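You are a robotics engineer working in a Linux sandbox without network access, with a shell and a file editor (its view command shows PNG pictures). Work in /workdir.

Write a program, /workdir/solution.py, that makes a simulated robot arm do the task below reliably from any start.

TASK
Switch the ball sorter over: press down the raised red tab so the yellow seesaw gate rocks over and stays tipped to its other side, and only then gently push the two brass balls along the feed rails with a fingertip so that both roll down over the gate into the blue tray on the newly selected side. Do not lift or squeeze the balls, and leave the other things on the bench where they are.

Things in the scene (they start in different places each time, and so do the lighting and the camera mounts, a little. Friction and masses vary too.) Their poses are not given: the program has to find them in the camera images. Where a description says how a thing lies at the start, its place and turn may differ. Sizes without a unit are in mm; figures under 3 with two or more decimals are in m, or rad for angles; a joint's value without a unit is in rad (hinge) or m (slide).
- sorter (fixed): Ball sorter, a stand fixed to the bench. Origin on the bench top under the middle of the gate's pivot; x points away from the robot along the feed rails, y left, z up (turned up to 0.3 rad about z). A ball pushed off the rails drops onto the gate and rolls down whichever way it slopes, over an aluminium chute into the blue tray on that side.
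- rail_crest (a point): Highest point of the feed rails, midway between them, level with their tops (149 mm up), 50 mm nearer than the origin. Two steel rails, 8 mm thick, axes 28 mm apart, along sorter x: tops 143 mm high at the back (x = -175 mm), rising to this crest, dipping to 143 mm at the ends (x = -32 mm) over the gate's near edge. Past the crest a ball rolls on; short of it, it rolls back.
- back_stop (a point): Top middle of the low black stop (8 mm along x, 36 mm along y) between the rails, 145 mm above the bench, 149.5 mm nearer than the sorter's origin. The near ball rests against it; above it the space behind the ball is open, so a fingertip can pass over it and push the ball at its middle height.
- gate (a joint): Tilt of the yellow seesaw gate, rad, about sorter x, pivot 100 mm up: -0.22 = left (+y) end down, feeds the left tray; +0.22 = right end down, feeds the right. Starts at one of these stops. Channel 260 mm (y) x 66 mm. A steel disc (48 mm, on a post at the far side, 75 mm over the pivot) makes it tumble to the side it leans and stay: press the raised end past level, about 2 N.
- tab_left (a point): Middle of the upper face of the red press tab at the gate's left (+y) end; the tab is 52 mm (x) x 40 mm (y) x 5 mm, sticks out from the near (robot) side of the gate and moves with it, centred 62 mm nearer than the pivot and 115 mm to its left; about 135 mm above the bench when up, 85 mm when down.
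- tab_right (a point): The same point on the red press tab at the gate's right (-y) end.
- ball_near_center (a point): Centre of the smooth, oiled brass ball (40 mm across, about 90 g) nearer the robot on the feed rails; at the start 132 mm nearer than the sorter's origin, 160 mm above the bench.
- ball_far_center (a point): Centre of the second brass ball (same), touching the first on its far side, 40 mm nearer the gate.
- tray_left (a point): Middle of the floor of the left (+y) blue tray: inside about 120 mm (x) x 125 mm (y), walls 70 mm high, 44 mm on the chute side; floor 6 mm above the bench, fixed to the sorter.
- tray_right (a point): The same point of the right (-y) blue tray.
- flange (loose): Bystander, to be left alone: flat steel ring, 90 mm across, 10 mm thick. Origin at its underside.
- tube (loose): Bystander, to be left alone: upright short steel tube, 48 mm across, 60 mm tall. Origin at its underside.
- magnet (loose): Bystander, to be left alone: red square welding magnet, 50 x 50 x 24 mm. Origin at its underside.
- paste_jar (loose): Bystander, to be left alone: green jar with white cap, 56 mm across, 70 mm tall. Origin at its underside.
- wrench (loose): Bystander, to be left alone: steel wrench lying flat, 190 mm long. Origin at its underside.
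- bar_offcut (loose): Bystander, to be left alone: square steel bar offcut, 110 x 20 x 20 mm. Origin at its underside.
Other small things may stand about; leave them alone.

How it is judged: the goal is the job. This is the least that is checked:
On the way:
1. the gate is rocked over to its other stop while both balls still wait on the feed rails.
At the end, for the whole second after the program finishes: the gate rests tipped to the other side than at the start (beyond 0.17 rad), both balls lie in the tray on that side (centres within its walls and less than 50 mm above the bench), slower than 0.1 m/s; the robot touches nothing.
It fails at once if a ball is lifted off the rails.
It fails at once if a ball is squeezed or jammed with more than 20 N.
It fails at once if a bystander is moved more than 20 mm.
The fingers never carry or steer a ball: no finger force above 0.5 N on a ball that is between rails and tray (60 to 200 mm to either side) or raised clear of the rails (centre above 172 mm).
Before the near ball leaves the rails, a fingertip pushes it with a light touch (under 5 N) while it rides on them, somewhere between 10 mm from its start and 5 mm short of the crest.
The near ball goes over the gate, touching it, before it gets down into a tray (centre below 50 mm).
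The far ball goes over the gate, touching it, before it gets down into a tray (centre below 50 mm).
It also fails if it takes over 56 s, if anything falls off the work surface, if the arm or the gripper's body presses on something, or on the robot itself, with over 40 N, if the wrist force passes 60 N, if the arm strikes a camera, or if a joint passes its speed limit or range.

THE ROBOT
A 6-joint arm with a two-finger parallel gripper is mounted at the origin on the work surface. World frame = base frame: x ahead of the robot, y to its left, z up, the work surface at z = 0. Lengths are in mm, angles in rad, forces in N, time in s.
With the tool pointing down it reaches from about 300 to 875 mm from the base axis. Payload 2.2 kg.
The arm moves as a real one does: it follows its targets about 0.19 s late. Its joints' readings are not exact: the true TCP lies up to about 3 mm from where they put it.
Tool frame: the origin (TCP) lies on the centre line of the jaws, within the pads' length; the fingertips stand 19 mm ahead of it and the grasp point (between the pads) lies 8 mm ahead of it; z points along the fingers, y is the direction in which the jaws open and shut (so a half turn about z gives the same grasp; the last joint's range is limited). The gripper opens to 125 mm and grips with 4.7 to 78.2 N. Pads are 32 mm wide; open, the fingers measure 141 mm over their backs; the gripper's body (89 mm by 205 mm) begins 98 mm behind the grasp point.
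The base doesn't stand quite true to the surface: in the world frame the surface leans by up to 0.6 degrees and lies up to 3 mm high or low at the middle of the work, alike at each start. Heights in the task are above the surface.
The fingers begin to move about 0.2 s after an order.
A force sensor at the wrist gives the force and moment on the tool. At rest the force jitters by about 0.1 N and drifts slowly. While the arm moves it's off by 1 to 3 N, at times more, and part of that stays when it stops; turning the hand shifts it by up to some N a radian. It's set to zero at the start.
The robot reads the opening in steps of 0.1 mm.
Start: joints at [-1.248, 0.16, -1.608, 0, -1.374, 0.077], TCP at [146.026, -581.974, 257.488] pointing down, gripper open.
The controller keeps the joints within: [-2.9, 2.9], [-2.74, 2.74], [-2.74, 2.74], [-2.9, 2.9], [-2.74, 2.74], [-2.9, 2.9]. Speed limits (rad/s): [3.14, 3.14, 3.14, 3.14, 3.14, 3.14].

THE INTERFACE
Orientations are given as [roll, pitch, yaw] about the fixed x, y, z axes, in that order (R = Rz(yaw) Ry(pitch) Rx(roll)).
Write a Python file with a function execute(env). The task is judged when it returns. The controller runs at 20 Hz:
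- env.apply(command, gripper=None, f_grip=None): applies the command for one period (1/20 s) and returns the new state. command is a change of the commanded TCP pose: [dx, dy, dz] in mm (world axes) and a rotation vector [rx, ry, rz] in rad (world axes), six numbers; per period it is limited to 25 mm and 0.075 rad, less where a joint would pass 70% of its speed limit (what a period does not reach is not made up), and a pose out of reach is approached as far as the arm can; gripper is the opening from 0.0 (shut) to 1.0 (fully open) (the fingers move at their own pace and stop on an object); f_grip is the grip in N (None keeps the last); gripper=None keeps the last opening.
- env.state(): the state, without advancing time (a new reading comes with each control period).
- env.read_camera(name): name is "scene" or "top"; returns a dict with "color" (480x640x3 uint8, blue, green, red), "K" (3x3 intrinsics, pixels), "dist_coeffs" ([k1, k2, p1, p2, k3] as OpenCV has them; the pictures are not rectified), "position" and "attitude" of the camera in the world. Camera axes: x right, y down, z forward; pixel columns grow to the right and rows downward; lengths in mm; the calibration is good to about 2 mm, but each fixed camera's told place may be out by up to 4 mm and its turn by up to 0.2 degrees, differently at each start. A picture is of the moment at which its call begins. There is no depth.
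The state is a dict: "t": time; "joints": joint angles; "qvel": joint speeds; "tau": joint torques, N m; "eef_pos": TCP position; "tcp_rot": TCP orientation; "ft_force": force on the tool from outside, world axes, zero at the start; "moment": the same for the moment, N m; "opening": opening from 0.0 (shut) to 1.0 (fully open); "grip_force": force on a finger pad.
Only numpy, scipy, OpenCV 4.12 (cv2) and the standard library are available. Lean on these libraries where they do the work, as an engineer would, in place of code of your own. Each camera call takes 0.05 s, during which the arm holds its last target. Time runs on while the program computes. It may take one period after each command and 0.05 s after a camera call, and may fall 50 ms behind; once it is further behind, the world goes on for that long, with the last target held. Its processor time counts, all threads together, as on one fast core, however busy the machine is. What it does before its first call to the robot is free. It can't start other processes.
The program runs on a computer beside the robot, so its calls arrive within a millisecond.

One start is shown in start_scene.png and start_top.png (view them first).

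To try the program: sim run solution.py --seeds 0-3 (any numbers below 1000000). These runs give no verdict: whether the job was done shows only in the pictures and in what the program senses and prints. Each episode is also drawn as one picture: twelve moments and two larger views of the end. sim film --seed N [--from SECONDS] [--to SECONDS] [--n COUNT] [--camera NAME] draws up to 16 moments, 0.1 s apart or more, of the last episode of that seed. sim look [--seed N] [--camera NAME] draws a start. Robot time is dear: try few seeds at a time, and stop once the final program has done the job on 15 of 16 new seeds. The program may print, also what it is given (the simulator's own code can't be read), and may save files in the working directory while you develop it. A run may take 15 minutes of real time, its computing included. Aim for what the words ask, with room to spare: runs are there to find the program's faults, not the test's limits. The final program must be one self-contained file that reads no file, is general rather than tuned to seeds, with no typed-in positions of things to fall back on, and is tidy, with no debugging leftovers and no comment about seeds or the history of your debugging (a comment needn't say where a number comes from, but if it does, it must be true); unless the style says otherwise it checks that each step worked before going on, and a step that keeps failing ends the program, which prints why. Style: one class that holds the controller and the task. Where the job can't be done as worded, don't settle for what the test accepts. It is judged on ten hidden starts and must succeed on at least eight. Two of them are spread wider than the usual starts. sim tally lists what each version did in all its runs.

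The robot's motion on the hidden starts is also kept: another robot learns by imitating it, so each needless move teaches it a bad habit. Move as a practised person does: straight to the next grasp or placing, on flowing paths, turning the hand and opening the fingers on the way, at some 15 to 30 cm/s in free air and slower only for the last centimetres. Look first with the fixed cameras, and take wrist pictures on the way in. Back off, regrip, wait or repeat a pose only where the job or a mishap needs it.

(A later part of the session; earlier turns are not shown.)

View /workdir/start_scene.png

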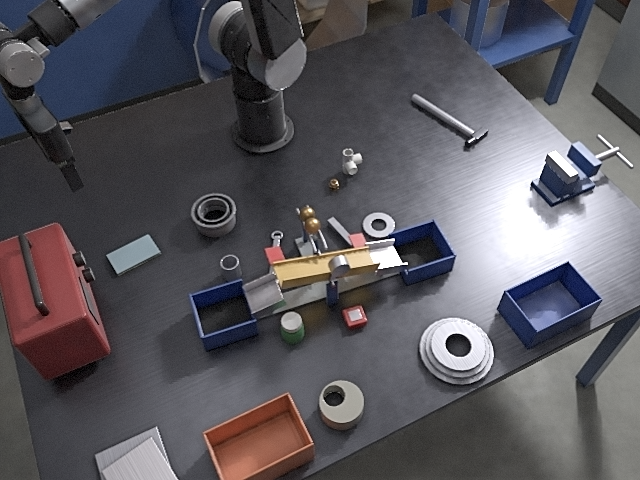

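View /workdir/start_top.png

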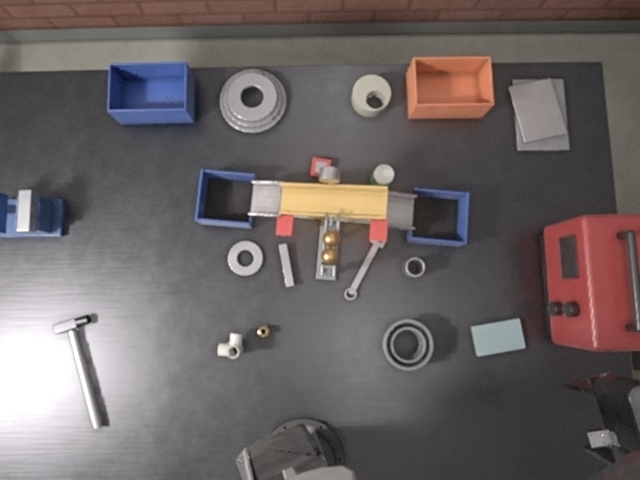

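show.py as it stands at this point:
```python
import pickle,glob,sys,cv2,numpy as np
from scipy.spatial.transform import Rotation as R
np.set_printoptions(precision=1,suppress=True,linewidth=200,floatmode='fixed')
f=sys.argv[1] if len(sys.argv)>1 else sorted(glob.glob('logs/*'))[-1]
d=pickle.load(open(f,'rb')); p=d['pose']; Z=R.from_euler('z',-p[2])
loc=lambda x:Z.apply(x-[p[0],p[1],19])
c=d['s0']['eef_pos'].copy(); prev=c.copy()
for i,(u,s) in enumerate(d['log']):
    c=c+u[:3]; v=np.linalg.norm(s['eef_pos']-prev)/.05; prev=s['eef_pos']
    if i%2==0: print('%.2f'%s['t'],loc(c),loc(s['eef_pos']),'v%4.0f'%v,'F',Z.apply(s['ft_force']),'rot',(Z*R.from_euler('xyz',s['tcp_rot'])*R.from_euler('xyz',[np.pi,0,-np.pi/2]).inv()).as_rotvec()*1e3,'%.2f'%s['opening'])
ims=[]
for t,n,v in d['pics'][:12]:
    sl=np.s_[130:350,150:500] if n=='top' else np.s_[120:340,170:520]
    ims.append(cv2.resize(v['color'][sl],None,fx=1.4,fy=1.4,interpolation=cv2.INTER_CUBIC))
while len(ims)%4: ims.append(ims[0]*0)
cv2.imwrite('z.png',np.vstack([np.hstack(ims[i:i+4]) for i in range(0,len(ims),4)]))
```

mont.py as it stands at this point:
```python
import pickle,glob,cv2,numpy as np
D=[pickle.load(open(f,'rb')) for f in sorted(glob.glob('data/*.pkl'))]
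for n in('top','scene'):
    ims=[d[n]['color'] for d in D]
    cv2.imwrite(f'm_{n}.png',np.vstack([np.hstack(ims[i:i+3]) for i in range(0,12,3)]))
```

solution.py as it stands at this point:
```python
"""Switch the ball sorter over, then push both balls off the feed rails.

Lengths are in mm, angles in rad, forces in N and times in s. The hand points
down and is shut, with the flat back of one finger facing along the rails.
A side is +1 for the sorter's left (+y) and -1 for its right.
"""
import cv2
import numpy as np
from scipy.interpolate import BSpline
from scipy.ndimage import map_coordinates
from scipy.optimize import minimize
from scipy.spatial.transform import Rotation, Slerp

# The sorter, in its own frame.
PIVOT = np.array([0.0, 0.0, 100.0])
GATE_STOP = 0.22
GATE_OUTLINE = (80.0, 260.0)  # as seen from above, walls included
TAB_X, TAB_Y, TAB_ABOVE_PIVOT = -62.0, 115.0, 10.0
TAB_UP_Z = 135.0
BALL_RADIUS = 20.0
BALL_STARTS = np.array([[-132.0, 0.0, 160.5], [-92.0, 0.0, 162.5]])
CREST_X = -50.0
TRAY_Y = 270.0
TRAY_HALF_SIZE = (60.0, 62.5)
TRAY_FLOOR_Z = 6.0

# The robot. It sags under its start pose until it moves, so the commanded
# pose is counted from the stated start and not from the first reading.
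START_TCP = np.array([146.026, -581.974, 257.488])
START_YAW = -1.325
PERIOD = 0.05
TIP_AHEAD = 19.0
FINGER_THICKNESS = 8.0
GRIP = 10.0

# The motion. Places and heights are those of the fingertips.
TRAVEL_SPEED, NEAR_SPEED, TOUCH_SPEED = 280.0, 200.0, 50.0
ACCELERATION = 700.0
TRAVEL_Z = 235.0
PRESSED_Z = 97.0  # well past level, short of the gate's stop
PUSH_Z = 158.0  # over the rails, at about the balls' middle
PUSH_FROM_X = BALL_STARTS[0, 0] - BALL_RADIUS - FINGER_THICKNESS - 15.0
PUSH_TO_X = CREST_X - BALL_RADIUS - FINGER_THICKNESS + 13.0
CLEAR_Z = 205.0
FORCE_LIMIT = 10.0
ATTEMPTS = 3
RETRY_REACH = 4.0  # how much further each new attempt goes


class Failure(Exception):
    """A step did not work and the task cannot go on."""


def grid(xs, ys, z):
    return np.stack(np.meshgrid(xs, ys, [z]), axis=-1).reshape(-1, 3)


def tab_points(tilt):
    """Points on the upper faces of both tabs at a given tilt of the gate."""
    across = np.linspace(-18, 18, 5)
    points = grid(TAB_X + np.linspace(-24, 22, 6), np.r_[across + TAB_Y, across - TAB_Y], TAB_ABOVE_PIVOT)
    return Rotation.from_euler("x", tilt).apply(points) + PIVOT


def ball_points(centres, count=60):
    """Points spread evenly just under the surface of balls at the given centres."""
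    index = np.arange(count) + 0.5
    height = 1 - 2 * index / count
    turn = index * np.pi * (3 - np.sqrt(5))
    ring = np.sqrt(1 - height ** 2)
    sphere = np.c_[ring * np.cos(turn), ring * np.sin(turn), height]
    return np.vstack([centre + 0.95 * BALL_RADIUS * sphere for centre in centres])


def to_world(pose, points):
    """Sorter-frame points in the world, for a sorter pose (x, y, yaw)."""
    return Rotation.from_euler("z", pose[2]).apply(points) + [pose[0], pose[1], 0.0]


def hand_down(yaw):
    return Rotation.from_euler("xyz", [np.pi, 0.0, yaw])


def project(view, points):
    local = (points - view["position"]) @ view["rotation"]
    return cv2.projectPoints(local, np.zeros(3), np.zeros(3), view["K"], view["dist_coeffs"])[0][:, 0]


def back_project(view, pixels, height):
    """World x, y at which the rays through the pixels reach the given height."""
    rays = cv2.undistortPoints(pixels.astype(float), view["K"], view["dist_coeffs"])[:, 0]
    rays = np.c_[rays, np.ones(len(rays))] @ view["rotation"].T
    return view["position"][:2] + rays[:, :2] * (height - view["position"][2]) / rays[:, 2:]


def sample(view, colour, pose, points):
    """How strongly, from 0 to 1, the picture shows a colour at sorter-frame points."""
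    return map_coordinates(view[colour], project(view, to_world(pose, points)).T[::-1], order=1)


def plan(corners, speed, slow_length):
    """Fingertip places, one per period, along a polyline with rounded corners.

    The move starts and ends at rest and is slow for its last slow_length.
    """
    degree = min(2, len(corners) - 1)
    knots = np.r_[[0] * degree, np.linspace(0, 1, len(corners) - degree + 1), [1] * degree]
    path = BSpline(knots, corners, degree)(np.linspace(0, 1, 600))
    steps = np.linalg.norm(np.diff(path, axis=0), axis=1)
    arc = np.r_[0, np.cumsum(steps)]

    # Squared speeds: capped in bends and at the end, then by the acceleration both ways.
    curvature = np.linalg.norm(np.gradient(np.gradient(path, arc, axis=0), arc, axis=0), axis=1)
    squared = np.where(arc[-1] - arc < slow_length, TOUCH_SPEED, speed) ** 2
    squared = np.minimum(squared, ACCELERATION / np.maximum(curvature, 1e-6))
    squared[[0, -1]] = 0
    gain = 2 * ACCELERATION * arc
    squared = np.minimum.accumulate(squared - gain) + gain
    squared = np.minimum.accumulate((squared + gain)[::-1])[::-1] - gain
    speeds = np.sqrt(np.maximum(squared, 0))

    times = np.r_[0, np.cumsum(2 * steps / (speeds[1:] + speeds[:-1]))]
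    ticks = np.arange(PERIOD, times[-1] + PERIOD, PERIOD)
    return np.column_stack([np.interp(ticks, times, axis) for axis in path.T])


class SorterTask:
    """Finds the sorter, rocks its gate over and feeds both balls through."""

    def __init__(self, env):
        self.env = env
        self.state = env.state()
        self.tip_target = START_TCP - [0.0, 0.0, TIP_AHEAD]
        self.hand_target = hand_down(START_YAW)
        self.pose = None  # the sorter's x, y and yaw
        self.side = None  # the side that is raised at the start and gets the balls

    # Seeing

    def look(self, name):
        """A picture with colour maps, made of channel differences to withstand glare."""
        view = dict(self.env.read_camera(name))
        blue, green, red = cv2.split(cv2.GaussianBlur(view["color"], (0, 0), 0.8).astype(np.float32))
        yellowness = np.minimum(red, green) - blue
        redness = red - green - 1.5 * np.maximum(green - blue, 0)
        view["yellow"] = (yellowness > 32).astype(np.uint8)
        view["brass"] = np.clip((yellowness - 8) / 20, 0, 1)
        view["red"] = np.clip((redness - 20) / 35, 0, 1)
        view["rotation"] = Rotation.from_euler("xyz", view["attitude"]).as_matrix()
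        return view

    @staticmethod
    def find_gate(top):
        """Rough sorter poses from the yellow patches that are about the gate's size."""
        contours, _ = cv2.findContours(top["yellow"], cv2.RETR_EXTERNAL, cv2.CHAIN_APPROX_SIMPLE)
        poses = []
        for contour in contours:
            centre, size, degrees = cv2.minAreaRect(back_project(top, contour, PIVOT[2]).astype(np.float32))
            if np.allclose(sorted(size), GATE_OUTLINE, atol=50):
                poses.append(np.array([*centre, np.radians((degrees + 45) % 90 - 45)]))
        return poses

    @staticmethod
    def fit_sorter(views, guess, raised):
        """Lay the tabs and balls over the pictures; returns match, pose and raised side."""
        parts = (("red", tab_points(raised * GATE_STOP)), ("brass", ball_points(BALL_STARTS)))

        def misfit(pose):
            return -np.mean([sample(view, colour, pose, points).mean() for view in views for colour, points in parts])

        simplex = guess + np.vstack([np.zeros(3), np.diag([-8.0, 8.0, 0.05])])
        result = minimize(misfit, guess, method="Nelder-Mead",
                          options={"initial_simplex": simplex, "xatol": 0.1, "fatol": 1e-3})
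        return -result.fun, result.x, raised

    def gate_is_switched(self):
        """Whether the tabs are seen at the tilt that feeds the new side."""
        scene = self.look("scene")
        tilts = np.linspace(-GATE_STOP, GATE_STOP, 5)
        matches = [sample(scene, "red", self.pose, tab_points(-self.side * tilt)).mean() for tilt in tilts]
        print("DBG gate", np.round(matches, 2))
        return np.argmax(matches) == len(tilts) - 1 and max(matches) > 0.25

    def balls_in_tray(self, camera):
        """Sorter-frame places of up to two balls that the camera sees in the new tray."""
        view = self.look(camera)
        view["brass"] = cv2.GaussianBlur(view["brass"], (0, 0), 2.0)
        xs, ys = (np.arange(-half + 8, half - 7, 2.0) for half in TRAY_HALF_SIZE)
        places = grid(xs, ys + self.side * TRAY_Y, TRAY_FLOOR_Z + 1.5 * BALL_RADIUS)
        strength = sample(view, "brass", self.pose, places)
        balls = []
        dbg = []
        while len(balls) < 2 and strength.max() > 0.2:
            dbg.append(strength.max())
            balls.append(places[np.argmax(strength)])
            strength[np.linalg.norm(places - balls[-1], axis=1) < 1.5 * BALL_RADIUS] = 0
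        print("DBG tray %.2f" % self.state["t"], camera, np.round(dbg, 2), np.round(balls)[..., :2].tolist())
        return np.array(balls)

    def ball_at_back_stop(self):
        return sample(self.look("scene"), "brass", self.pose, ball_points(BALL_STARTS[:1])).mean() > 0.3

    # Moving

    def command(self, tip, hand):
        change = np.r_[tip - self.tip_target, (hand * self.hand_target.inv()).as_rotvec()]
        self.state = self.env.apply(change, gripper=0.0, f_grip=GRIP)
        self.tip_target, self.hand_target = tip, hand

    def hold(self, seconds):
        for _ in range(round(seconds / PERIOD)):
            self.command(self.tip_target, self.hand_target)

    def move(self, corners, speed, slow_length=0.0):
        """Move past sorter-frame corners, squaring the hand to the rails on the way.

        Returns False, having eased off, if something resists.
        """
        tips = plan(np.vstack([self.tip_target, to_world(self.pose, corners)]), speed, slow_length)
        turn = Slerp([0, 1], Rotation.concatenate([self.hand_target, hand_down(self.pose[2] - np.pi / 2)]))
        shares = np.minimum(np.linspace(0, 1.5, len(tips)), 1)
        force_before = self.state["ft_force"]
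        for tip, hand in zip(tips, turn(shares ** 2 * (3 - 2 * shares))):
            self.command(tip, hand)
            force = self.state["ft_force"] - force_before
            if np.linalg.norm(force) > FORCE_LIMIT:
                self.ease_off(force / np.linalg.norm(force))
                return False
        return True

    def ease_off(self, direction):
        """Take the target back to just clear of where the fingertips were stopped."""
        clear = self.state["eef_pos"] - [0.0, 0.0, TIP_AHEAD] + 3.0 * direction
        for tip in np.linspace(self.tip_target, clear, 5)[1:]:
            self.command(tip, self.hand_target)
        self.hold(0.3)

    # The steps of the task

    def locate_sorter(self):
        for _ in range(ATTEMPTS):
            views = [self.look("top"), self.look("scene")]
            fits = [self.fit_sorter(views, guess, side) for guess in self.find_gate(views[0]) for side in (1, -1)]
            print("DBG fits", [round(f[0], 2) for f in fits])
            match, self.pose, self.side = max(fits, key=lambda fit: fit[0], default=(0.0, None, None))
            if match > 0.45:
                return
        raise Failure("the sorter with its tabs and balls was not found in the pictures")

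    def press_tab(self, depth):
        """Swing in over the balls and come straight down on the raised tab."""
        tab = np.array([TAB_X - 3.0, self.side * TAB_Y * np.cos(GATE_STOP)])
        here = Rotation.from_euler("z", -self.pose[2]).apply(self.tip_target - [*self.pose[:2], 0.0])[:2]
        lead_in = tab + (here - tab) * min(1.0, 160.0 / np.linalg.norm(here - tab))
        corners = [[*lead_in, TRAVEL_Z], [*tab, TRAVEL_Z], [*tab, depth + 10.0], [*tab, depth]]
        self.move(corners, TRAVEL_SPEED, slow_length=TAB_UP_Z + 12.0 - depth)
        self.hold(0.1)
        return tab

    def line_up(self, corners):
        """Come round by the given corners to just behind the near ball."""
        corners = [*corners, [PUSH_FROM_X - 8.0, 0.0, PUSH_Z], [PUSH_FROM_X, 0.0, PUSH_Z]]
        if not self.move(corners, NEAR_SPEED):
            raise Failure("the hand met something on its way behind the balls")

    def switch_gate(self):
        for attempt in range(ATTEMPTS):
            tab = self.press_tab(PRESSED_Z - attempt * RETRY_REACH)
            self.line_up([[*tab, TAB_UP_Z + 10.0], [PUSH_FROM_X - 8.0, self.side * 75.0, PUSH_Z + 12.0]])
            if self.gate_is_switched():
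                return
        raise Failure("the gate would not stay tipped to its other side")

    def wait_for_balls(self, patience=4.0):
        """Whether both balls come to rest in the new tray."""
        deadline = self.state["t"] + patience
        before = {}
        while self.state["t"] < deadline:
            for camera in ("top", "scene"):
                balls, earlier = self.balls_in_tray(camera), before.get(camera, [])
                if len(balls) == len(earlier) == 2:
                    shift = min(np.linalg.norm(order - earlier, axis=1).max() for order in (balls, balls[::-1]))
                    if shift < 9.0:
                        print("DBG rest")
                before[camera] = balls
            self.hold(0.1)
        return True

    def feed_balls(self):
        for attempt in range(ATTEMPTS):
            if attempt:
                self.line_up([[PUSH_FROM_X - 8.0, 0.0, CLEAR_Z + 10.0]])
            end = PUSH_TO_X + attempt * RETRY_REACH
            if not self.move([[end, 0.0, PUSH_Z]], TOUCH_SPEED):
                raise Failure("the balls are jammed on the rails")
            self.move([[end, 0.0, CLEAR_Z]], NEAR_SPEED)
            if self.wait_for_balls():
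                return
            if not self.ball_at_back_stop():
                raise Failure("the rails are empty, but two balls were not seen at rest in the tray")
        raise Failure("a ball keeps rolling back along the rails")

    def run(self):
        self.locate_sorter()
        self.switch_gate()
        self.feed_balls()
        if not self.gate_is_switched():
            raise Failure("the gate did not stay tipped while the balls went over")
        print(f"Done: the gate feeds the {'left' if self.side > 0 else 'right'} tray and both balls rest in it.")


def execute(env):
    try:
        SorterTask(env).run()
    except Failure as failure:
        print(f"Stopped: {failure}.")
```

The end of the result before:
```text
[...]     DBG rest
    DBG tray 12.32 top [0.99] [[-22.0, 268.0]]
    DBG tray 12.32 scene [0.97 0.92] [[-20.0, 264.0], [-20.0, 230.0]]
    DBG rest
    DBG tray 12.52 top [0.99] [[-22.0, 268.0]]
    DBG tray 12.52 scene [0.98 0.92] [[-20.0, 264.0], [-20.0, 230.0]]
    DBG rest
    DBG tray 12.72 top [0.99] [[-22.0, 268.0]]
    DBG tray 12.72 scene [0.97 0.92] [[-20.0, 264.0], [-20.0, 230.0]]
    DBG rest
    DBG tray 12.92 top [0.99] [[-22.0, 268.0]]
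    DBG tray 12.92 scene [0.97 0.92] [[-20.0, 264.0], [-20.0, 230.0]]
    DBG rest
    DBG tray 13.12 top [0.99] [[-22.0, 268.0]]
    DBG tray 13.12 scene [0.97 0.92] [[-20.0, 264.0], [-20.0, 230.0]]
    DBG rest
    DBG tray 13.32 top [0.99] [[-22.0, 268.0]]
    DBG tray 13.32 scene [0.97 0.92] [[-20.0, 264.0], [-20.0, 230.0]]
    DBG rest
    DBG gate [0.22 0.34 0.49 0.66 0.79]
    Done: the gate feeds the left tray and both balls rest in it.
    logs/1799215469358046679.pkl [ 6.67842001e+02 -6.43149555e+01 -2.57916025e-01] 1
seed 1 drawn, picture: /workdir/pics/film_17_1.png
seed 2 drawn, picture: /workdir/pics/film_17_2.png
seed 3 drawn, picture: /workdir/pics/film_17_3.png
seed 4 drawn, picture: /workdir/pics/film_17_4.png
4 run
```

```bash
cd /workdir; python3 show.py logs/1799215468962317858.pkl | head -92 | tail -75
cat > touch.py <<'E'
import pickle,glob,sys,numpy as np
from scipy.spatial.transform import Rotation as R
np.set_printoptions(precision=1,suppress=True,linewidth=200,floatmode='fixed')
for f in sorted(glob.glob('logs/*'))[int(sys.argv[1]):]:
    d=pickle.load(open(f,'rb')); p=d['pose']; Z=R.from_euler('z',-p[2])
    X=Z.apply(np.array([s['eef_pos'] for u,s in d['log']])-[p[0],p[1],19]); F=Z.apply([s['ft_force'] for u,s in d['log']])
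    k=X[:,2].argmin(); I=[i for i in range(k) if 112<X[i,2]<147]
    print(f,d['side'],'low',X[k]); print(' z ',X[I,2]); print(' Fz',F[I,2]-F[k+1,2])
E
python3 touch.py 0
```

View /workdir/pics/film_17_1.png

```bash
cd /workdir; sim film --seed 1 --from 5.8 --to 9.2 --n 12 --camera scene
```

```text
1.93 [-210.7 -240.2  229.9] [-248.2 -277.5  235.7] v 278 F [ 0.6 -1.6 -1.1] rot [ 1.2  0.4 72.9] 0.00
2.02 [-190.1 -221.2  229.7] [-227.6 -258.7  235.6] v 278 F [-1.6  0.5  0.9] rot [ 1.0  0.3 62.5] 0.00
2.12 [-169.4 -202.3  229.6] [-207.1 -239.8  235.4] v 278 F [-0.5 -0.6  1.1] rot [ 1.1  0.5 52.5] 0.00
2.23 [-148.8 -183.4  229.4] [-186.6 -221.0  235.2] v 279 F [ 0.5 -0.8  0.3] rot [ 1.2  0.7 43.1] 0.00
2.33 [-128.2 -164.5  229.4] [-166.1 -202.1  235.0] v 279 F [ 1.5 -0.1  0.2] rot [ 1.2  1.0 34.3] 0.00
2.42 [-107.6 -145.6  227.8] [-145.4 -183.4  234.9] v 280 F [-0.2 -1.9  1.6] rot [ 1.1  0.8 26.3] 0.00
2.52 [ -89.7 -129.3  221.1] [-124.7 -164.6  234.3] v 278 F [-1.4 -0.6  0.8] rot [ 0.9  0.6 19.5] 0.00
2.62 [ -77.5 -118.1  210.0] [-105.0 -146.7  230.7] v 262 F [ 2.6 -0.1 -1.6] rot [ 0.8 -0.2 14.4] 0.00
2.73 [ -69.7 -110.9  194.8] [ -89.3 -132.0  222.8] v 219 F [1.8 0.5 0.4] rot [ 0.9 -0.0 10.3] 0.00
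2.83 [ -65.8 -107.4  174.3] [ -77.8 -121.6  210.7] v 193 F [0.7 1.2 1.1] rot [ 0.9 -0.1  6.7] 0.00
2.92 [ -65.5 -107.1  155.6] [ -69.2 -115.9  194.9] v 189 F [ 0.9  0.0 -0.3] rot [ 0.3 -2.2  3.6] 0.00
3.02 [ -65.5 -107.1  144.0] [ -66.2 -113.2  176.2] v 195 F [ 0.2 -0.8 -0.5] rot [ 0.6 -0.9  1.6] 0.00
3.12 [ -65.5 -107.1  138.3] [ -66.4 -112.3  159.9] v 148 F [-1.5  0.7 -2.1] rot [1.2 2.2 0.2] 0.00
3.23 [ -65.5 -107.1  133.3] [ -65.9 -112.5  150.2] v  82 F [-0.1 -1.1 -0.7] rot [ 0.5  1.6 -0.4] 0.00
3.33 [ -65.5 -107.1  128.3] [ -64.9 -112.7  144.4] v  55 F [ 0.2 -0.8  0.2] rot [-0.2 -0.7 -0.6] 0.00
3.42 [ -65.5 -107.1  123.3] [ -64.6 -112.7  139.0] v  54 F [-0.7 -0.0  0.1] rot [-0.4 -1.4 -0.5] 0.00
3.52 [ -65.5 -107.1  118.3] [ -64.5 -113.0  134.0] v  48 F [-0.7 -2.3  0.6] rot [-1.4 -1.4  0.2] 0.00
3.62 [ -65.5 -107.1  113.3] [ -64.4 -113.0  128.6] v  55 F [ 0.1 -2.0  0.5] rot [-1.3 -1.5  0.0] 0.00
3.73 [ -65.5 -107.1  108.3] [ -64.7 -112.7  123.2] v  55 F [ 0.4 -0.6  0.9] rot [-1.0 -0.6  0.2] 0.00
3.83 [ -65.5 -107.1  103.3] [ -65.0 -112.6  117.8] v  53 F [ 0.6 -0.6  0.1] rot [-0.8  0.1  0.3] 0.00
3.92 [ -65.5 -107.1   98.3] [ -65.1 -112.4  112.7] v  51 F [0.6 0.1 0.8] rot [-0.6  0.4  0.4] 0.00
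4.03 [ -65.5 -107.1   93.3] [ -65.1 -112.3  107.6] v  50 F [ 0.3 -1.4  0.2] rot [-0.5  0.5  0.4] 0.00
4.12 [ -65.5 -107.1   91.4] [ -65.1 -112.1  102.6] v  50 F [ 0.4 -0.3 -0.2] rot [0.0 0.4 0.2] 0.00
4.22 [ -65.5 -107.1   91.4] [ -65.5 -112.1   98.7] v  34 F [ 0.5 -0.2 -0.7] rot [0.3 1.4 0.1] 0.00
4.33 [ -65.6 -107.1   94.9] [ -65.3 -112.1   97.5] v   7 F [-0.0 -0.4 -0.7] rot [0.2 0.9 0.1] 0.00
4.42 [ -66.9 -106.7  105.3] [ -65.1 -112.1   97.9] v   5 F [ 0.6 -0.3 -0.6] rot [0.0 0.1 0.1] 0.00
4.53 [ -73.0 -104.8  121.0] [ -68.1 -111.5  101.9] v  69 F [-0.5  0.4 -1.8] rot [ 1.2  5.1 -0.3] 0.00
4.62 [ -85.3 -100.9  135.1] [ -70.2 -110.9  114.7] v 150 F [-0.9 -0.0 -0.9] rot [ 0.5  2.6 -0.5] 0.00
4.72 [-101.9  -95.7  144.8] [ -74.6 -109.1  132.0] v 184 F [1.7 0.1 0.2] rot [-1.3 -5.5 -0.3] 0.00
4.83 [-120.1  -89.9  150.8] [ -87.2 -104.9  144.9] v 190 F [ 0.5  0.6 -0.8] rot [-1.4 -6.7 -0.2] 0.00
4.92 [-138.6  -83.5  154.7] [-103.5  -99.7  153.9] v 194 F [ 1.2 -0.3 -1.5] rot [-1.4 -6.9 -0.1] 0.00
5.03 [-156.2  -74.7  158.0] [-121.4  -93.8  160.1] v 199 F [ 1.5 -0.8 -0.7] rot [-1.3 -6.8 -0.3] 0.00
5.12 [-171.6  -62.3  160.0] [-139.4  -86.4  164.4] v 200 F [ 0.7 -1.6 -0.2] rot [-1.3 -6.7 -0.8] 0.00
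5.22 [-180.9  -47.5  160.1] [-156.1  -76.4  167.6] v 196 F [-0.7 -3.6  0.3] rot [-1.3 -6.9 -1.4] 0.00
5.33 [-183.5  -30.6  158.1] [-168.9  -63.5  169.3] v 178 F [-0.3 -1.7  0.3] rot [-1.2 -7.6 -1.4] 0.00
5.42 [-182.7  -11.8  155.1] [-176.2  -48.3  168.8] v 169 F [-0.4 -0.6  0.9] rot [-1.0 -8.0 -1.5] 0.00
5.53 [-180.0    0.8  153.1] [-180.0  -30.9  166.1] v 181 F [-1.2  0.3 -0.7] rot [-0.2 -4.4 -0.5] 0.00
5.62 [-176.1    5.1  152.4] [-179.5  -15.4  163.7] v 147 F [-0.2  0.5  0.1] rot [ 0.2 -4.2  1.2] 0.00
5.78 [-174.6    5.1  152.4] [-176.9   -3.1  160.0] v 144 F [ 0.6 -0.1 -0.5] rot [ 0.5 -2.2  1.9] 0.00
5.88 [-169.8    5.1  152.4] [-176.3   -1.1  158.0] v  22 F [-0.8  0.6 -0.8] rot [0.4 1.5 0.4] 0.00
5.97 [-164.8    5.1  152.4] [-172.6   -0.7  158.1] v  42 F [ 0.2  0.3 -0.2] rot [ 0.3  0.4 -0.7] 0.00
6.08 [-159.8    5.1  152.4] [-167.9   -0.6  158.1] v  47 F [-0.0 -0.6 -0.1] rot [ 0.2  0.1 -1.1] 0.00
6.17 [-154.8    5.1  152.4] [-163.1   -0.4  157.9] v  48 F [-0.4 -1.0 -0.1] rot [ 0.3  0.4 -1.1] 0.00
6.28 [-149.8    5.1  152.4] [-158.5   -0.3  157.7] v  46 F [-0.5  0.1 -0.6] rot [ 0.3  1.1 -0.8] 0.00
6.38 [-144.8    5.1  152.4] [-153.3   -0.1  157.8] v  53 F [-0.5  0.2 -0.9] rot [ 0.3  0.6 -0.6] 0.00
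6.47 [-139.8    5.1  152.4] [-148.2   -0.0  157.9] v  50 F [-0.4 -0.7  0.0] rot [ 0.3  0.4 -0.3] 0.00
6.58 [-134.8    5.1  152.4] [-143.2    0.1  157.8] v  50 F [-0.5 -0.0  0.2] rot [ 0.3  0.4 -0.2] 0.00
6.67 [-129.8    5.1  152.4] [-138.2    0.1  157.9] v  50 F [-0.3  0.4 -0.1] rot [ 0.3  0.3 -0.1] 0.00
6.78 [-124.8    5.1  152.4] [-133.2    0.1  157.9] v  50 F [ 0.3  0.3 -0.0] rot [ 0.3  0.3 -0.1] 0.00
6.88 [-119.8    5.1  152.4] [-128.1    0.1  157.9] v  51 F [-0.7 -0.3 -0.5] rot [ 0.3  0.2 -0.1] 0.00
6.97 [-114.8    5.1  152.4] [-123.1    0.1  157.9] v  51 F [-0.1  0.1 -0.2] rot [ 0.3 -0.0 -0.1] 0.00
7.08 [-109.8    5.1  152.4] [-117.9    0.1  157.9] v  52 F [-0.1 -0.7  0.1] rot [ 0.3 -0.4 -0.1] 0.00
7.17 [-104.8    5.1  152.4] [-112.7   -0.0  157.9] v  52 F [-0.7 -0.6 -0.6] rot [-0.0 -1.0  0.0] 0.00
7.28 [-99.8   5.1 152.4] [-107.5   -0.0  157.9] v  52 F [-0.4 -0.3 -0.6] rot [-0.0 -1.5  0.0] 0.00
7.38 [-94.8   5.1 152.4] [-102.7   -0.0  157.9] v  46 F [-0.5 -0.3  0.0] rot [-0.0 -1.0  0.0] 0.00
7.47 [-89.8   5.1 152.4] [-97.9  -0.0 157.9] v  49 F [ 0.4  0.0 -0.1] rot [-0.0 -0.4  0.0] 0.00
7.58 [-84.8   5.1 152.4] [-93.0  -0.0 157.9] v  50 F [-0.0 -0.4 -0.5] rot [-0.0 -0.2 -0.0] 0.00
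7.67 [-79.8   5.1 152.4] [-88.1  -0.0 157.9] v  50 F [-0.4 -0.8  0.0] rot [-0.0 -0.0  0.0] 0.00
7.78 [-74.8   5.1 152.4] [-83.1  -0.0 157.9] v  50 F [-0.8 -1.3 -0.5] rot [-0.0  0.1  0.0] 0.00
7.88 [-69.8   5.1 152.4] [-78.1  -0.0 157.9] v  50 F [-0.3 -1.0  0.5] rot [-0.0  0.1  0.0] 0.00
7.97 [-65.7   5.1 152.4] [-73.1  -0.0 157.9] v  50 F [-0.5  0.1 -0.4] rot [-0.0  0.0  0.0] 0.00
8.07 [-65.5   5.1 153.2] [-68.4  -0.0 157.8] v  44 F [ 0.8 -0.6 -0.0] rot [-0.0 -0.2 -0.0] 0.00
8.18 [-65.5   5.1 160.2] [-66.5  -0.0 158.0] v  12 F [ 0.3 -0.7 -1.1] rot [ 0.0  0.9 -0.1] 0.00
8.28 [-65.5   5.1 174.2] [-66.4   0.0 160.9] v  40 F [-0.5  0.5 -0.7] rot [ 0.1  3.1 -0.0] 0.00
8.38 [-65.5   5.1 189.5] [-66.6   0.0 169.6] v 107 F [-0.4 -1.2 -0.7] rot [ 0.2  4.6 -0.1] 0.00
8.47 [-65.5   5.1 197.7] [-64.8  -0.0 184.5] v 157 F [ 0.5 -0.6  1.1] rot [-0.0  0.1  0.0] 0.00
8.57 [-65.5   5.1 199.4] [-63.6  -0.0 197.2] v 111 F [ 1.1 -0.4  1.1] rot [-0.1 -3.7  0.1] 0.00
8.78 [-65.5   5.1 199.4] [-65.0   0.0 203.8] v  11 F [-0.3  0.1 -0.3] rot [ 0.0 -0.2 -0.0] 0.00
8.97 [-65.5   5.1 199.4] [-65.3   0.0 204.3] v   3 F [ 0.2 -0.3 -0.2] rot [ 0.0  1.0 -0.0] 0.00
9.18 [-65.5   5.1 199.4] [-65.1   0.0 204.8] v   3 F [ 0.0 -0.2 -0.2] rot [0.0 0.4 0.0] 0.00
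9.38 [-65.5   5.1 199.4] [-65.1   0.0 204.9] v   1 F [-0.1 -0.1 -0.4] rot [ 0.0  0.1 -0.0] 0.00
9.57 [-65.5   5.1 199.4] [-65.0   0.0 205.0] v   0 F [-0.1 -0.2 -0.3] rot [ 0.0  0.1 -0.0] 0.00
9.78 [-65.5   5.1 199.4] [-65.0   0.0 205.0] v   0 F [-0.2 -0.2 -0.2] rot [ 0.0  0.0 -0.0] 0.00
9.97 [-65.5   5.1 199.4] [-65.0   0.0 205.0] v   0 F [-0.2 -0.1 -0.4] rot [ 0.0  0.0 -0.0] 0.00
10.18 [-65.5   5.1 199.4] [-65.0   0.0 205.0] v   0 F [-0.1 -0.2 -0.3] rot [ 0.0  0.0 -0.0] 0.00
logs/1799215216697227895.pkl 1 low [-62.7 105.3 102.6]
 z  [144.4 141.7 139.0 136.3 133.9 131.5 128.9 126.3 123.6 120.9 118.2 115.7 113.1]
 Fz [ 1.1  0.3  0.1  0.6  1.0  3.5  1.1  0.2 -0.8  0.2  1.4  0.3 -0.2]
logs/1799215463457704906.pkl -1 low [ -65.4 -112.0   97.6]
 z  [145.7 143.0 140.3 137.6 135.0 132.6 130.0 127.2 124.5 121.8 119.1 116.5 113.9]
 Fz [-0.8 -0.4  0.1 -0.3  0.2  1.4  0.4 -0.3  0.4  1.0  1.2  0.6  0.5]
logs/1799215468962317858.pkl -1 low [ -65.3 -112.1   97.5]
 z  [144.4 141.7 139.0 136.3 134.0 131.4 128.6 125.9 123.2 120.5 117.8 115.2 112.7]
 Fz [ 0.2 -0.3  0.1  1.9  0.6  1.7  0.5  0.8  0.9  0.8  0.1 -0.1  0.8]
logs/1799215469358046679.pkl 1 low [-65.2 112.1  97.5]
 z  [145.8 143.3 140.6 137.9 135.3 132.8 130.2 127.4 124.6 121.9 119.3 116.6 114.1]
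 Fz [-0.5 -1.6 -1.6 -1.1  0.1  0.4  1.5  0.3 -0.4 -0.5 -0.2  0.9  0.7]
logs/1799215472704355342.pkl 1 low [-65.4 112.0  97.7]
 z  [146.0 143.2 140.4 137.6 135.1 132.5 129.8 127.1 124.3 121.7 119.0 116.4 113.9]
 Fz [ 0.3  0.1  0.8  0.9  3.7  1.5 -0.1 -0.2  1.3  1.2  0.6 -0.1  0.4]
```

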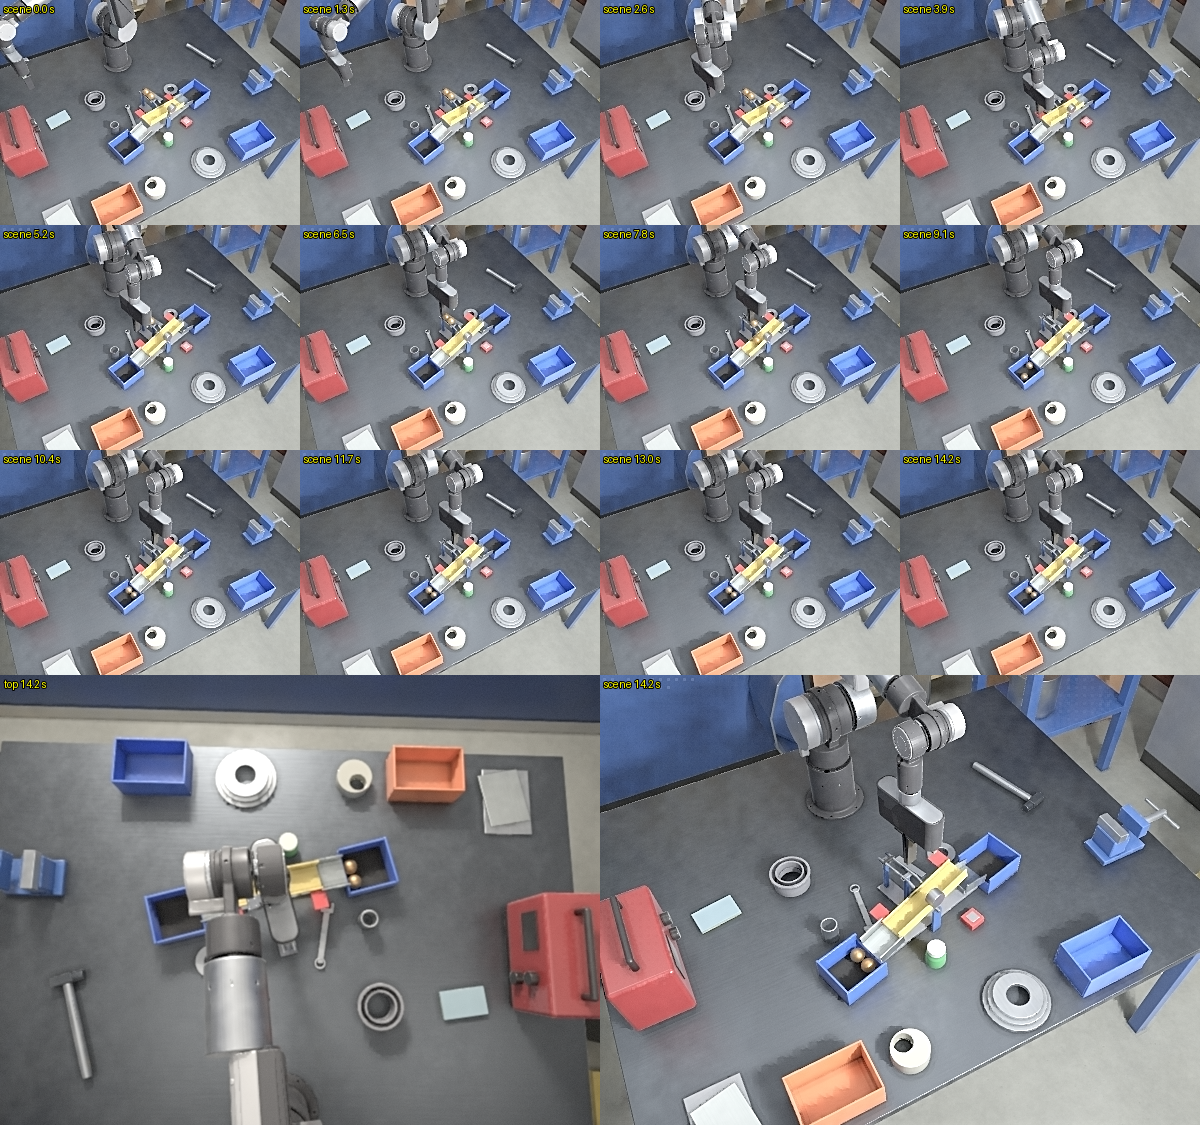

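```text
picture: /workdir/pics/part_0_1.png
```

View /workdir/pics/part_0_1.png

```bash
cd /workdir; cat > fin.py <<'E'
import pickle,glob,cv2,numpy as np
from solution import *
ims=[]
for f in sorted(glob.glob('logs/*'))[:5]:
    d=pickle.load(open(f,'rb')); sc=[v for t,n,v in d['pics'] if n=='scene']
    row=[]
    for v in (sc[1],sc[2],sc[-1]):
        v['rotation']=Rotation.from_euler('xyz',v['attitude']).as_matrix()
        u=project(v,to_world(d['pose'],np.array([[-110,0,180.]])))[0].astype(int)-[50,55]
        im=v['color'][u[1]:u[1]+110,u[0]:u[0]+100]
        row.append(cv2.resize((255*(im/255)**.6).astype('u1'),None,fx=3.8,fy=3.8,interpolation=cv2.INTER_CUBIC))
    ims.append(np.vstack(row))
cv2.imwrite('z.png',np.hstack(ims))
E
python3 fin.py
```

View /workdir/z.png

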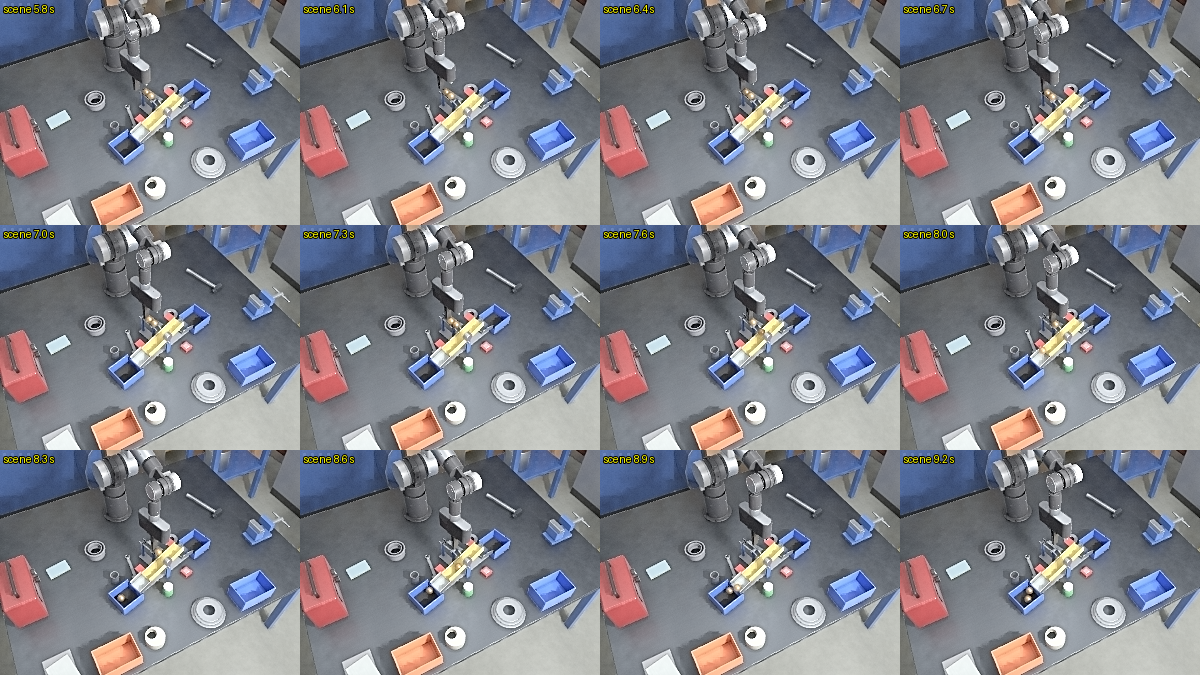

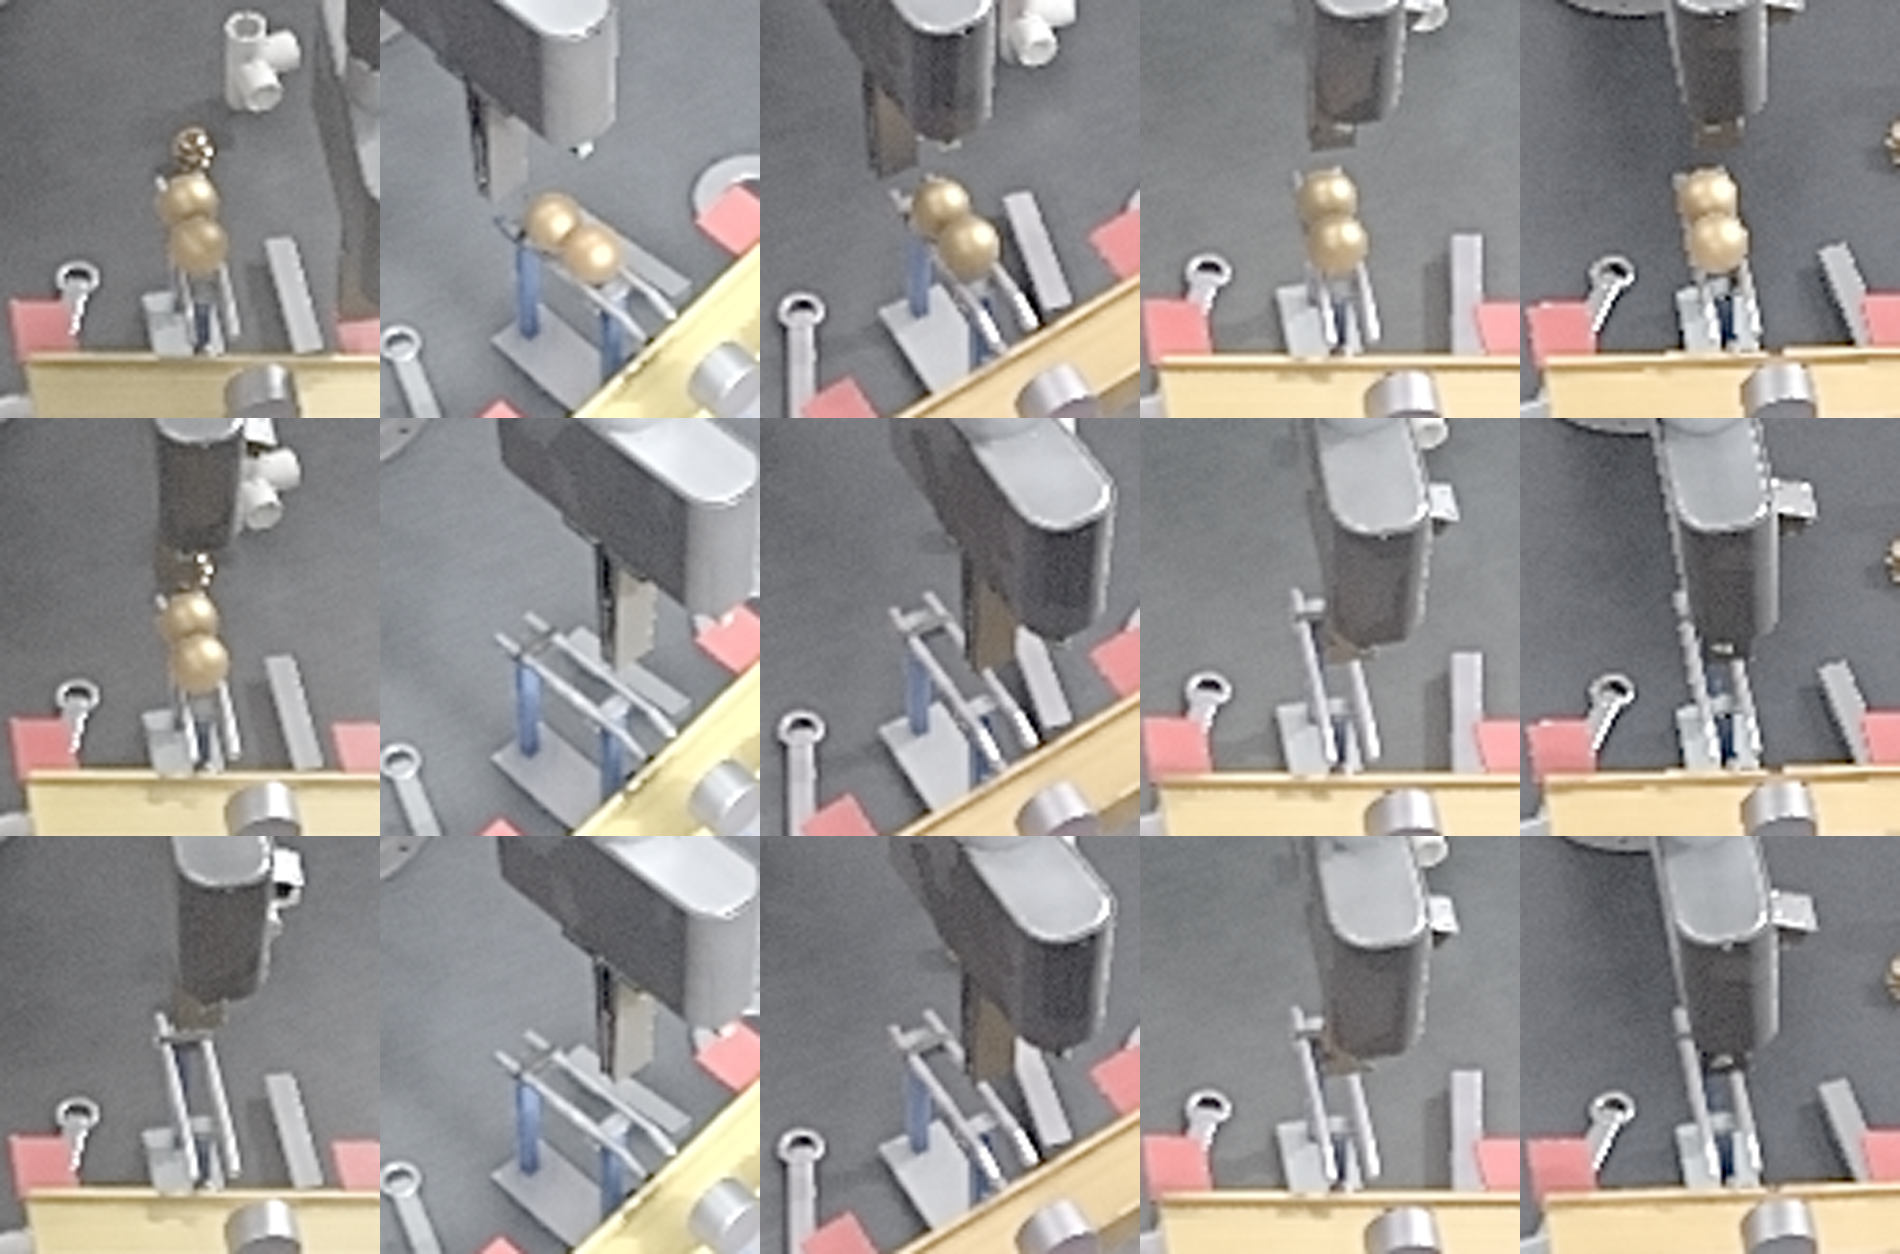

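```bash
cd /workdir; cat > ed.py <<'E'
s=open('solution.py').read()
def rep(a,b):
    global s
    assert s.count(a)==1,a
    s=s.replace(a,b)
def between(a,b,new):
    global s
    i=s.index(a); j=s.index(b,i); s=s[:i]+new+s[j:]
rep("PRESSED_Z = 97.0","PRESSED_Z = 95.0")
rep("PUSH_Z = 158.0","PUSH_Z = 157.0")
rep("FORCE_LIMIT = 10.0\n","FORCE_LIMIT, PUSH_FORCE_LIMIT = 20.0, 8.0\n")
rep('''        view["yellow"] = (yellowness > 32).astype(np.uint8)\n''','''        view["yellowness"] = yellowness\n''')
rep("def find_gate(top):","def find_gate(top, threshold):")
rep('''        contours, _ = cv2.findContours(top["yellow"], cv2''','''        yellow = (top["yellowness"] > threshold).astype(np.uint8)
        contours, _ = cv2.findContours(yellow, cv2''')
between("    def gate_is_switched","    def ball_at_back_stop",'''    def gate_is_switched(self):
        """Whether the tabs are seen tipped to the new side rather than level or as before."""
        scene = self.look("scene")
        new, level, old = (sample(scene, "red", self.pose, tab_points(tilt * self.side)).mean()
                           for tilt in (-GATE_STOP, 0.0, GATE_STOP))
        return new > max(level, old, MIN_COLOUR)

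    def balls_in_tray(self, camera):
        """Sorter-frame places of up to two balls that the camera sees in the new tray."""
        view = self.look(camera)
        view["brass"] = cv2.GaussianBlur(view["brass"], (0, 0), 2.0)
        xs, ys = (np.arange(-half + 8, half - 7, 2.0) for half in TRAY_HALF_SIZE)
        places = grid(xs, ys + self.side * TRAY_Y, TRAY_FLOOR_Z + 1.5 * BALL_RADIUS)
        strength = sample(view, "brass", self.pose, places)
        balls = []
        while len(balls) < 2 and strength.max() > MIN_COLOUR:
            balls.append(places[np.argmax(strength)])
            strength[np.linalg.norm(places - balls[-1], axis=1) < 1.6 * BALL_RADIUS] = 0
        return np.array(balls)

''')
rep(".mean() > 0.3\n",".mean() > MIN_COLOUR\n")
rep("\n\nclass Failure",'''
# The pictures. Colour strengths run from 0 to 1.
MIN_COLOUR = 0.3  # for a part to count as seen
MIN_MATCH = 0.45  # for the whole sorter to count as found
YELLOW_THRESHOLDS = (32, 20, 48)  # grey levels: for usual, dim and warm light
REST_SHIFT = 7.0  # a resting ball seems to move less than this between looks


class Failure''')
rep("def move(self, corners, speed, slow_length=0.0):","def move(self, corners, speed, slow_length=0.0, force_limit=FORCE_LIMIT):")
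rep("> FORCE_LIMIT:","> force_limit:")
between("    def locate_sorter","    def press_tab",'''    def locate_sorter(self):
        for threshold in YELLOW_THRESHOLDS:
            views = [self.look("top"), self.look("scene")]
            guesses = self.find_gate(views[0], threshold)
            fits = [self.fit_sorter(views, guess, side) for guess in guesses for side in (1, -1)]
            match, self.pose, self.side = max(fits, key=lambda fit: fit[0], default=(0.0, None, None))
            if match > MIN_MATCH:
                return
        raise Failure("the sorter with its tabs and balls was not found in the pictures")

''')
between("    def press_tab","    def line_up",'''    def press_tab(self, tab, end_z):
        """Swing in above the balls and come straight down on the tab at sorter-frame x, y."""
        here = Rotation.from_euler("z", -self.pose[2]).apply(self.tip_target - [*self.pose[:2], 0.0])[:2]
        lead_in = tab + (here - tab) * min(1.0, 160.0 / np.linalg.norm(here - tab))
        corners = [[*lead_in, TRAVEL_Z], [*tab, TRAVEL_Z], [*tab, end_z + 10.0], [*tab, end_z]]
        unhindered = self.move(corners, TRAVEL_SPEED, slow_length=TAB_UP_Z + 12.0 - end_z)
        # Resistance below the level tab is only the gate meeting its stop.
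        if not unhindered and self.tip_target[2] > PIVOT[2] + TAB_ABOVE_PIVOT:
            raise Failure("the hand was stopped before the tab was down")

''')
rep('''        for attempt in range(ATTEMPTS):
            tab = self.press_tab(PRESSED_Z - attempt * RETRY_REACH)
''','''        tab = np.array([TAB_X - 3.0, self.side * TAB_Y * np.cos(GATE_STOP)])
        for attempt in range(ATTEMPTS):
            self.press_tab(tab, PRESSED_Z - attempt * RETRY_REACH)
''')
between("    def wait_for_balls","    def run",'''    def wait_for_balls(self, patience=4.0):
        """Whether a camera sees two balls lie still in the new tray, three looks running."""
        deadline = self.state["t"] + patience
        sightings = {"top": [], "scene": []}
        while self.state["t"] < deadline:
            for camera, seen in sightings.items():
                seen.append(self.balls_in_tray(camera))
                if len(seen) >= 3 and all(same_pair(seen[-1], balls) for balls in seen[-3:-1]):
                    return True
            self.hold(PERIOD)
        return False

    def feed_balls(self):
        """Push until the near ball is over the crest, lift the hand and watch the tray."""
        for attempt in range(ATTEMPTS):
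            end_x = PUSH_TO_X + attempt * RETRY_REACH
            if not self.move([[end_x, 0.0, PUSH_Z]], TOUCH_SPEED, force_limit=PUSH_FORCE_LIMIT):
                raise Failure("the balls are jammed on the rails")
            if not self.move([[end_x, 0.0, CLEAR_Z]], NEAR_SPEED):
                raise Failure("the hand met something as it left the rails")
            if self.wait_for_balls():
                return
            # Behind the back stop the hand is ready to push again and hides less.
            self.line_up([[PUSH_FROM_X - 8.0, 0.0, TRAVEL_Z]])
            self.hold(0.3)
            if self.ball_at_back_stop():
                continue
            if self.wait_for_balls(patience=1.0):
                return
            raise Failure("the rails are empty, but two balls were not seen at rest in the tray")
        raise Failure("a ball keeps rolling back along the rails")

''')
rep("def plan(",'''def same_pair(first, second):
    """Whether two sightings both show two balls, in the same places."""
    if len(first) != 2 or len(second) != 2:
        return False
    return any(np.linalg.norm(order - second, axis=1).max() < REST_SHIFT for order in (first, first[::-1]))


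def plan(''')
open('solution.py','w').write(s)
E
python3 ed.py; grep -n DBG solution.py
cat > stress.py <<'E'
import pickle,glob,cv2,numpy as np
from solution import *
D=[pickle.load(open(f,'rb')) for f in sorted(glob.glob('data/*.pkl'))]
rng=np.random.default_rng(0)
class E:
    def __init__(s,d,g=1,o=0,err=0): 
        s.d=d;s.g=np.array(g);s.o=o;s.e={n:(rng.uniform(-1,1,3)*err,rng.uniform(-1,1,3)*err*.0009) for n in('top','scene')}
    def state(s): return s.d['state']
    def read_camera(s,n):
        v=dict(s.d[n]); v['color']=np.clip(v['color']*s.g+s.o,0,255).astype('u1')
        v['position']=v['position']+s.e[n][0]; v['attitude']=v['attitude']+s.e[n][1]; return v
ref=[]
for d in D:
    T=SorterTask(E(d)); T.locate_sorter(); ref.append(T)
for g,o,err in [(1,0,0),(.5,0,0),(.7,0,0),(1.25,0,0),((.88,1,1.08),0,0),((1.12,1,.92),0,0),(.7,70,0),(1,0,4),(1,0,4)]:
    out=[]
    for d,r in zip(D,ref):
        T=SorterTask(E(d,g,o,err))
        try: T.locate_sorter()
        except Failure: out.append('FAIL'); continue
        e=np.linalg.norm(to_world(T.pose,BALL_STARTS[0])-to_world(r.pose,BALL_STARTS[0]))
        a=T.gate_is_switched(); bs=T.ball_at_back_stop(); nb=len(T.balls_in_tray('top'))+len(T.balls_in_tray('scene')); T.side*=-1; b=T.gate_is_switched(); T.side*=-1
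        out.append('%.1f%s%s%s%s'%(e,'' if T.side==r.side else 'SIDE','' if (not a and b) else 'G','' if bs else 'B','T' if nb else ''))
    print(g,o,err,*out)
E
python3 stress.py
```

```text
1 0 0 0.0 0.0 0.0 0.0 0.0 0.0 0.0 0.0 0.0 0.0 0.0 0.0
0.5 0 0 2.7 FAIL 1.3 FAIL FAIL FAIL FAIL FAIL FAIL FAIL FAIL FAIL
0.7 0 0 0.2 0.1 0.7 0.4 1.9 0.6 1.6 1.8 1.1 1.4 0.7 1.1
1.25 0 0 1.0 2.7 0.6 0.7 1.5 0.3 0.8 0.3 0.3 0.7 2.8 0.1
(0.88, 1, 1.08) 0 0 1.2 1.1T 0.5 0.7T 0.4 1.4 0.7T 0.7 2.3T 0.8T 0.3T 1.6
(1.12, 1, 0.92) 0 0 1.2 0.9 1.7 2.4 2.2 0.5 2.1B 2.4 1.4B 0.7 2.6 0.6
0.7 70 0 0.2 0.3 0.7 0.4 1.9 0.5 1.5 1.8 1.1 1.5 1.1 1.1
1 0 4 3.6 4.5 5.5 1.7 3.3 2.8 2.8 4.0 7.3 4.6 6.1 3.0
1 0 4 6.5 1.4 5.8 3.1 4.6 1.9 1.4 1.7 7.4 4.2 3.0 0.7
```

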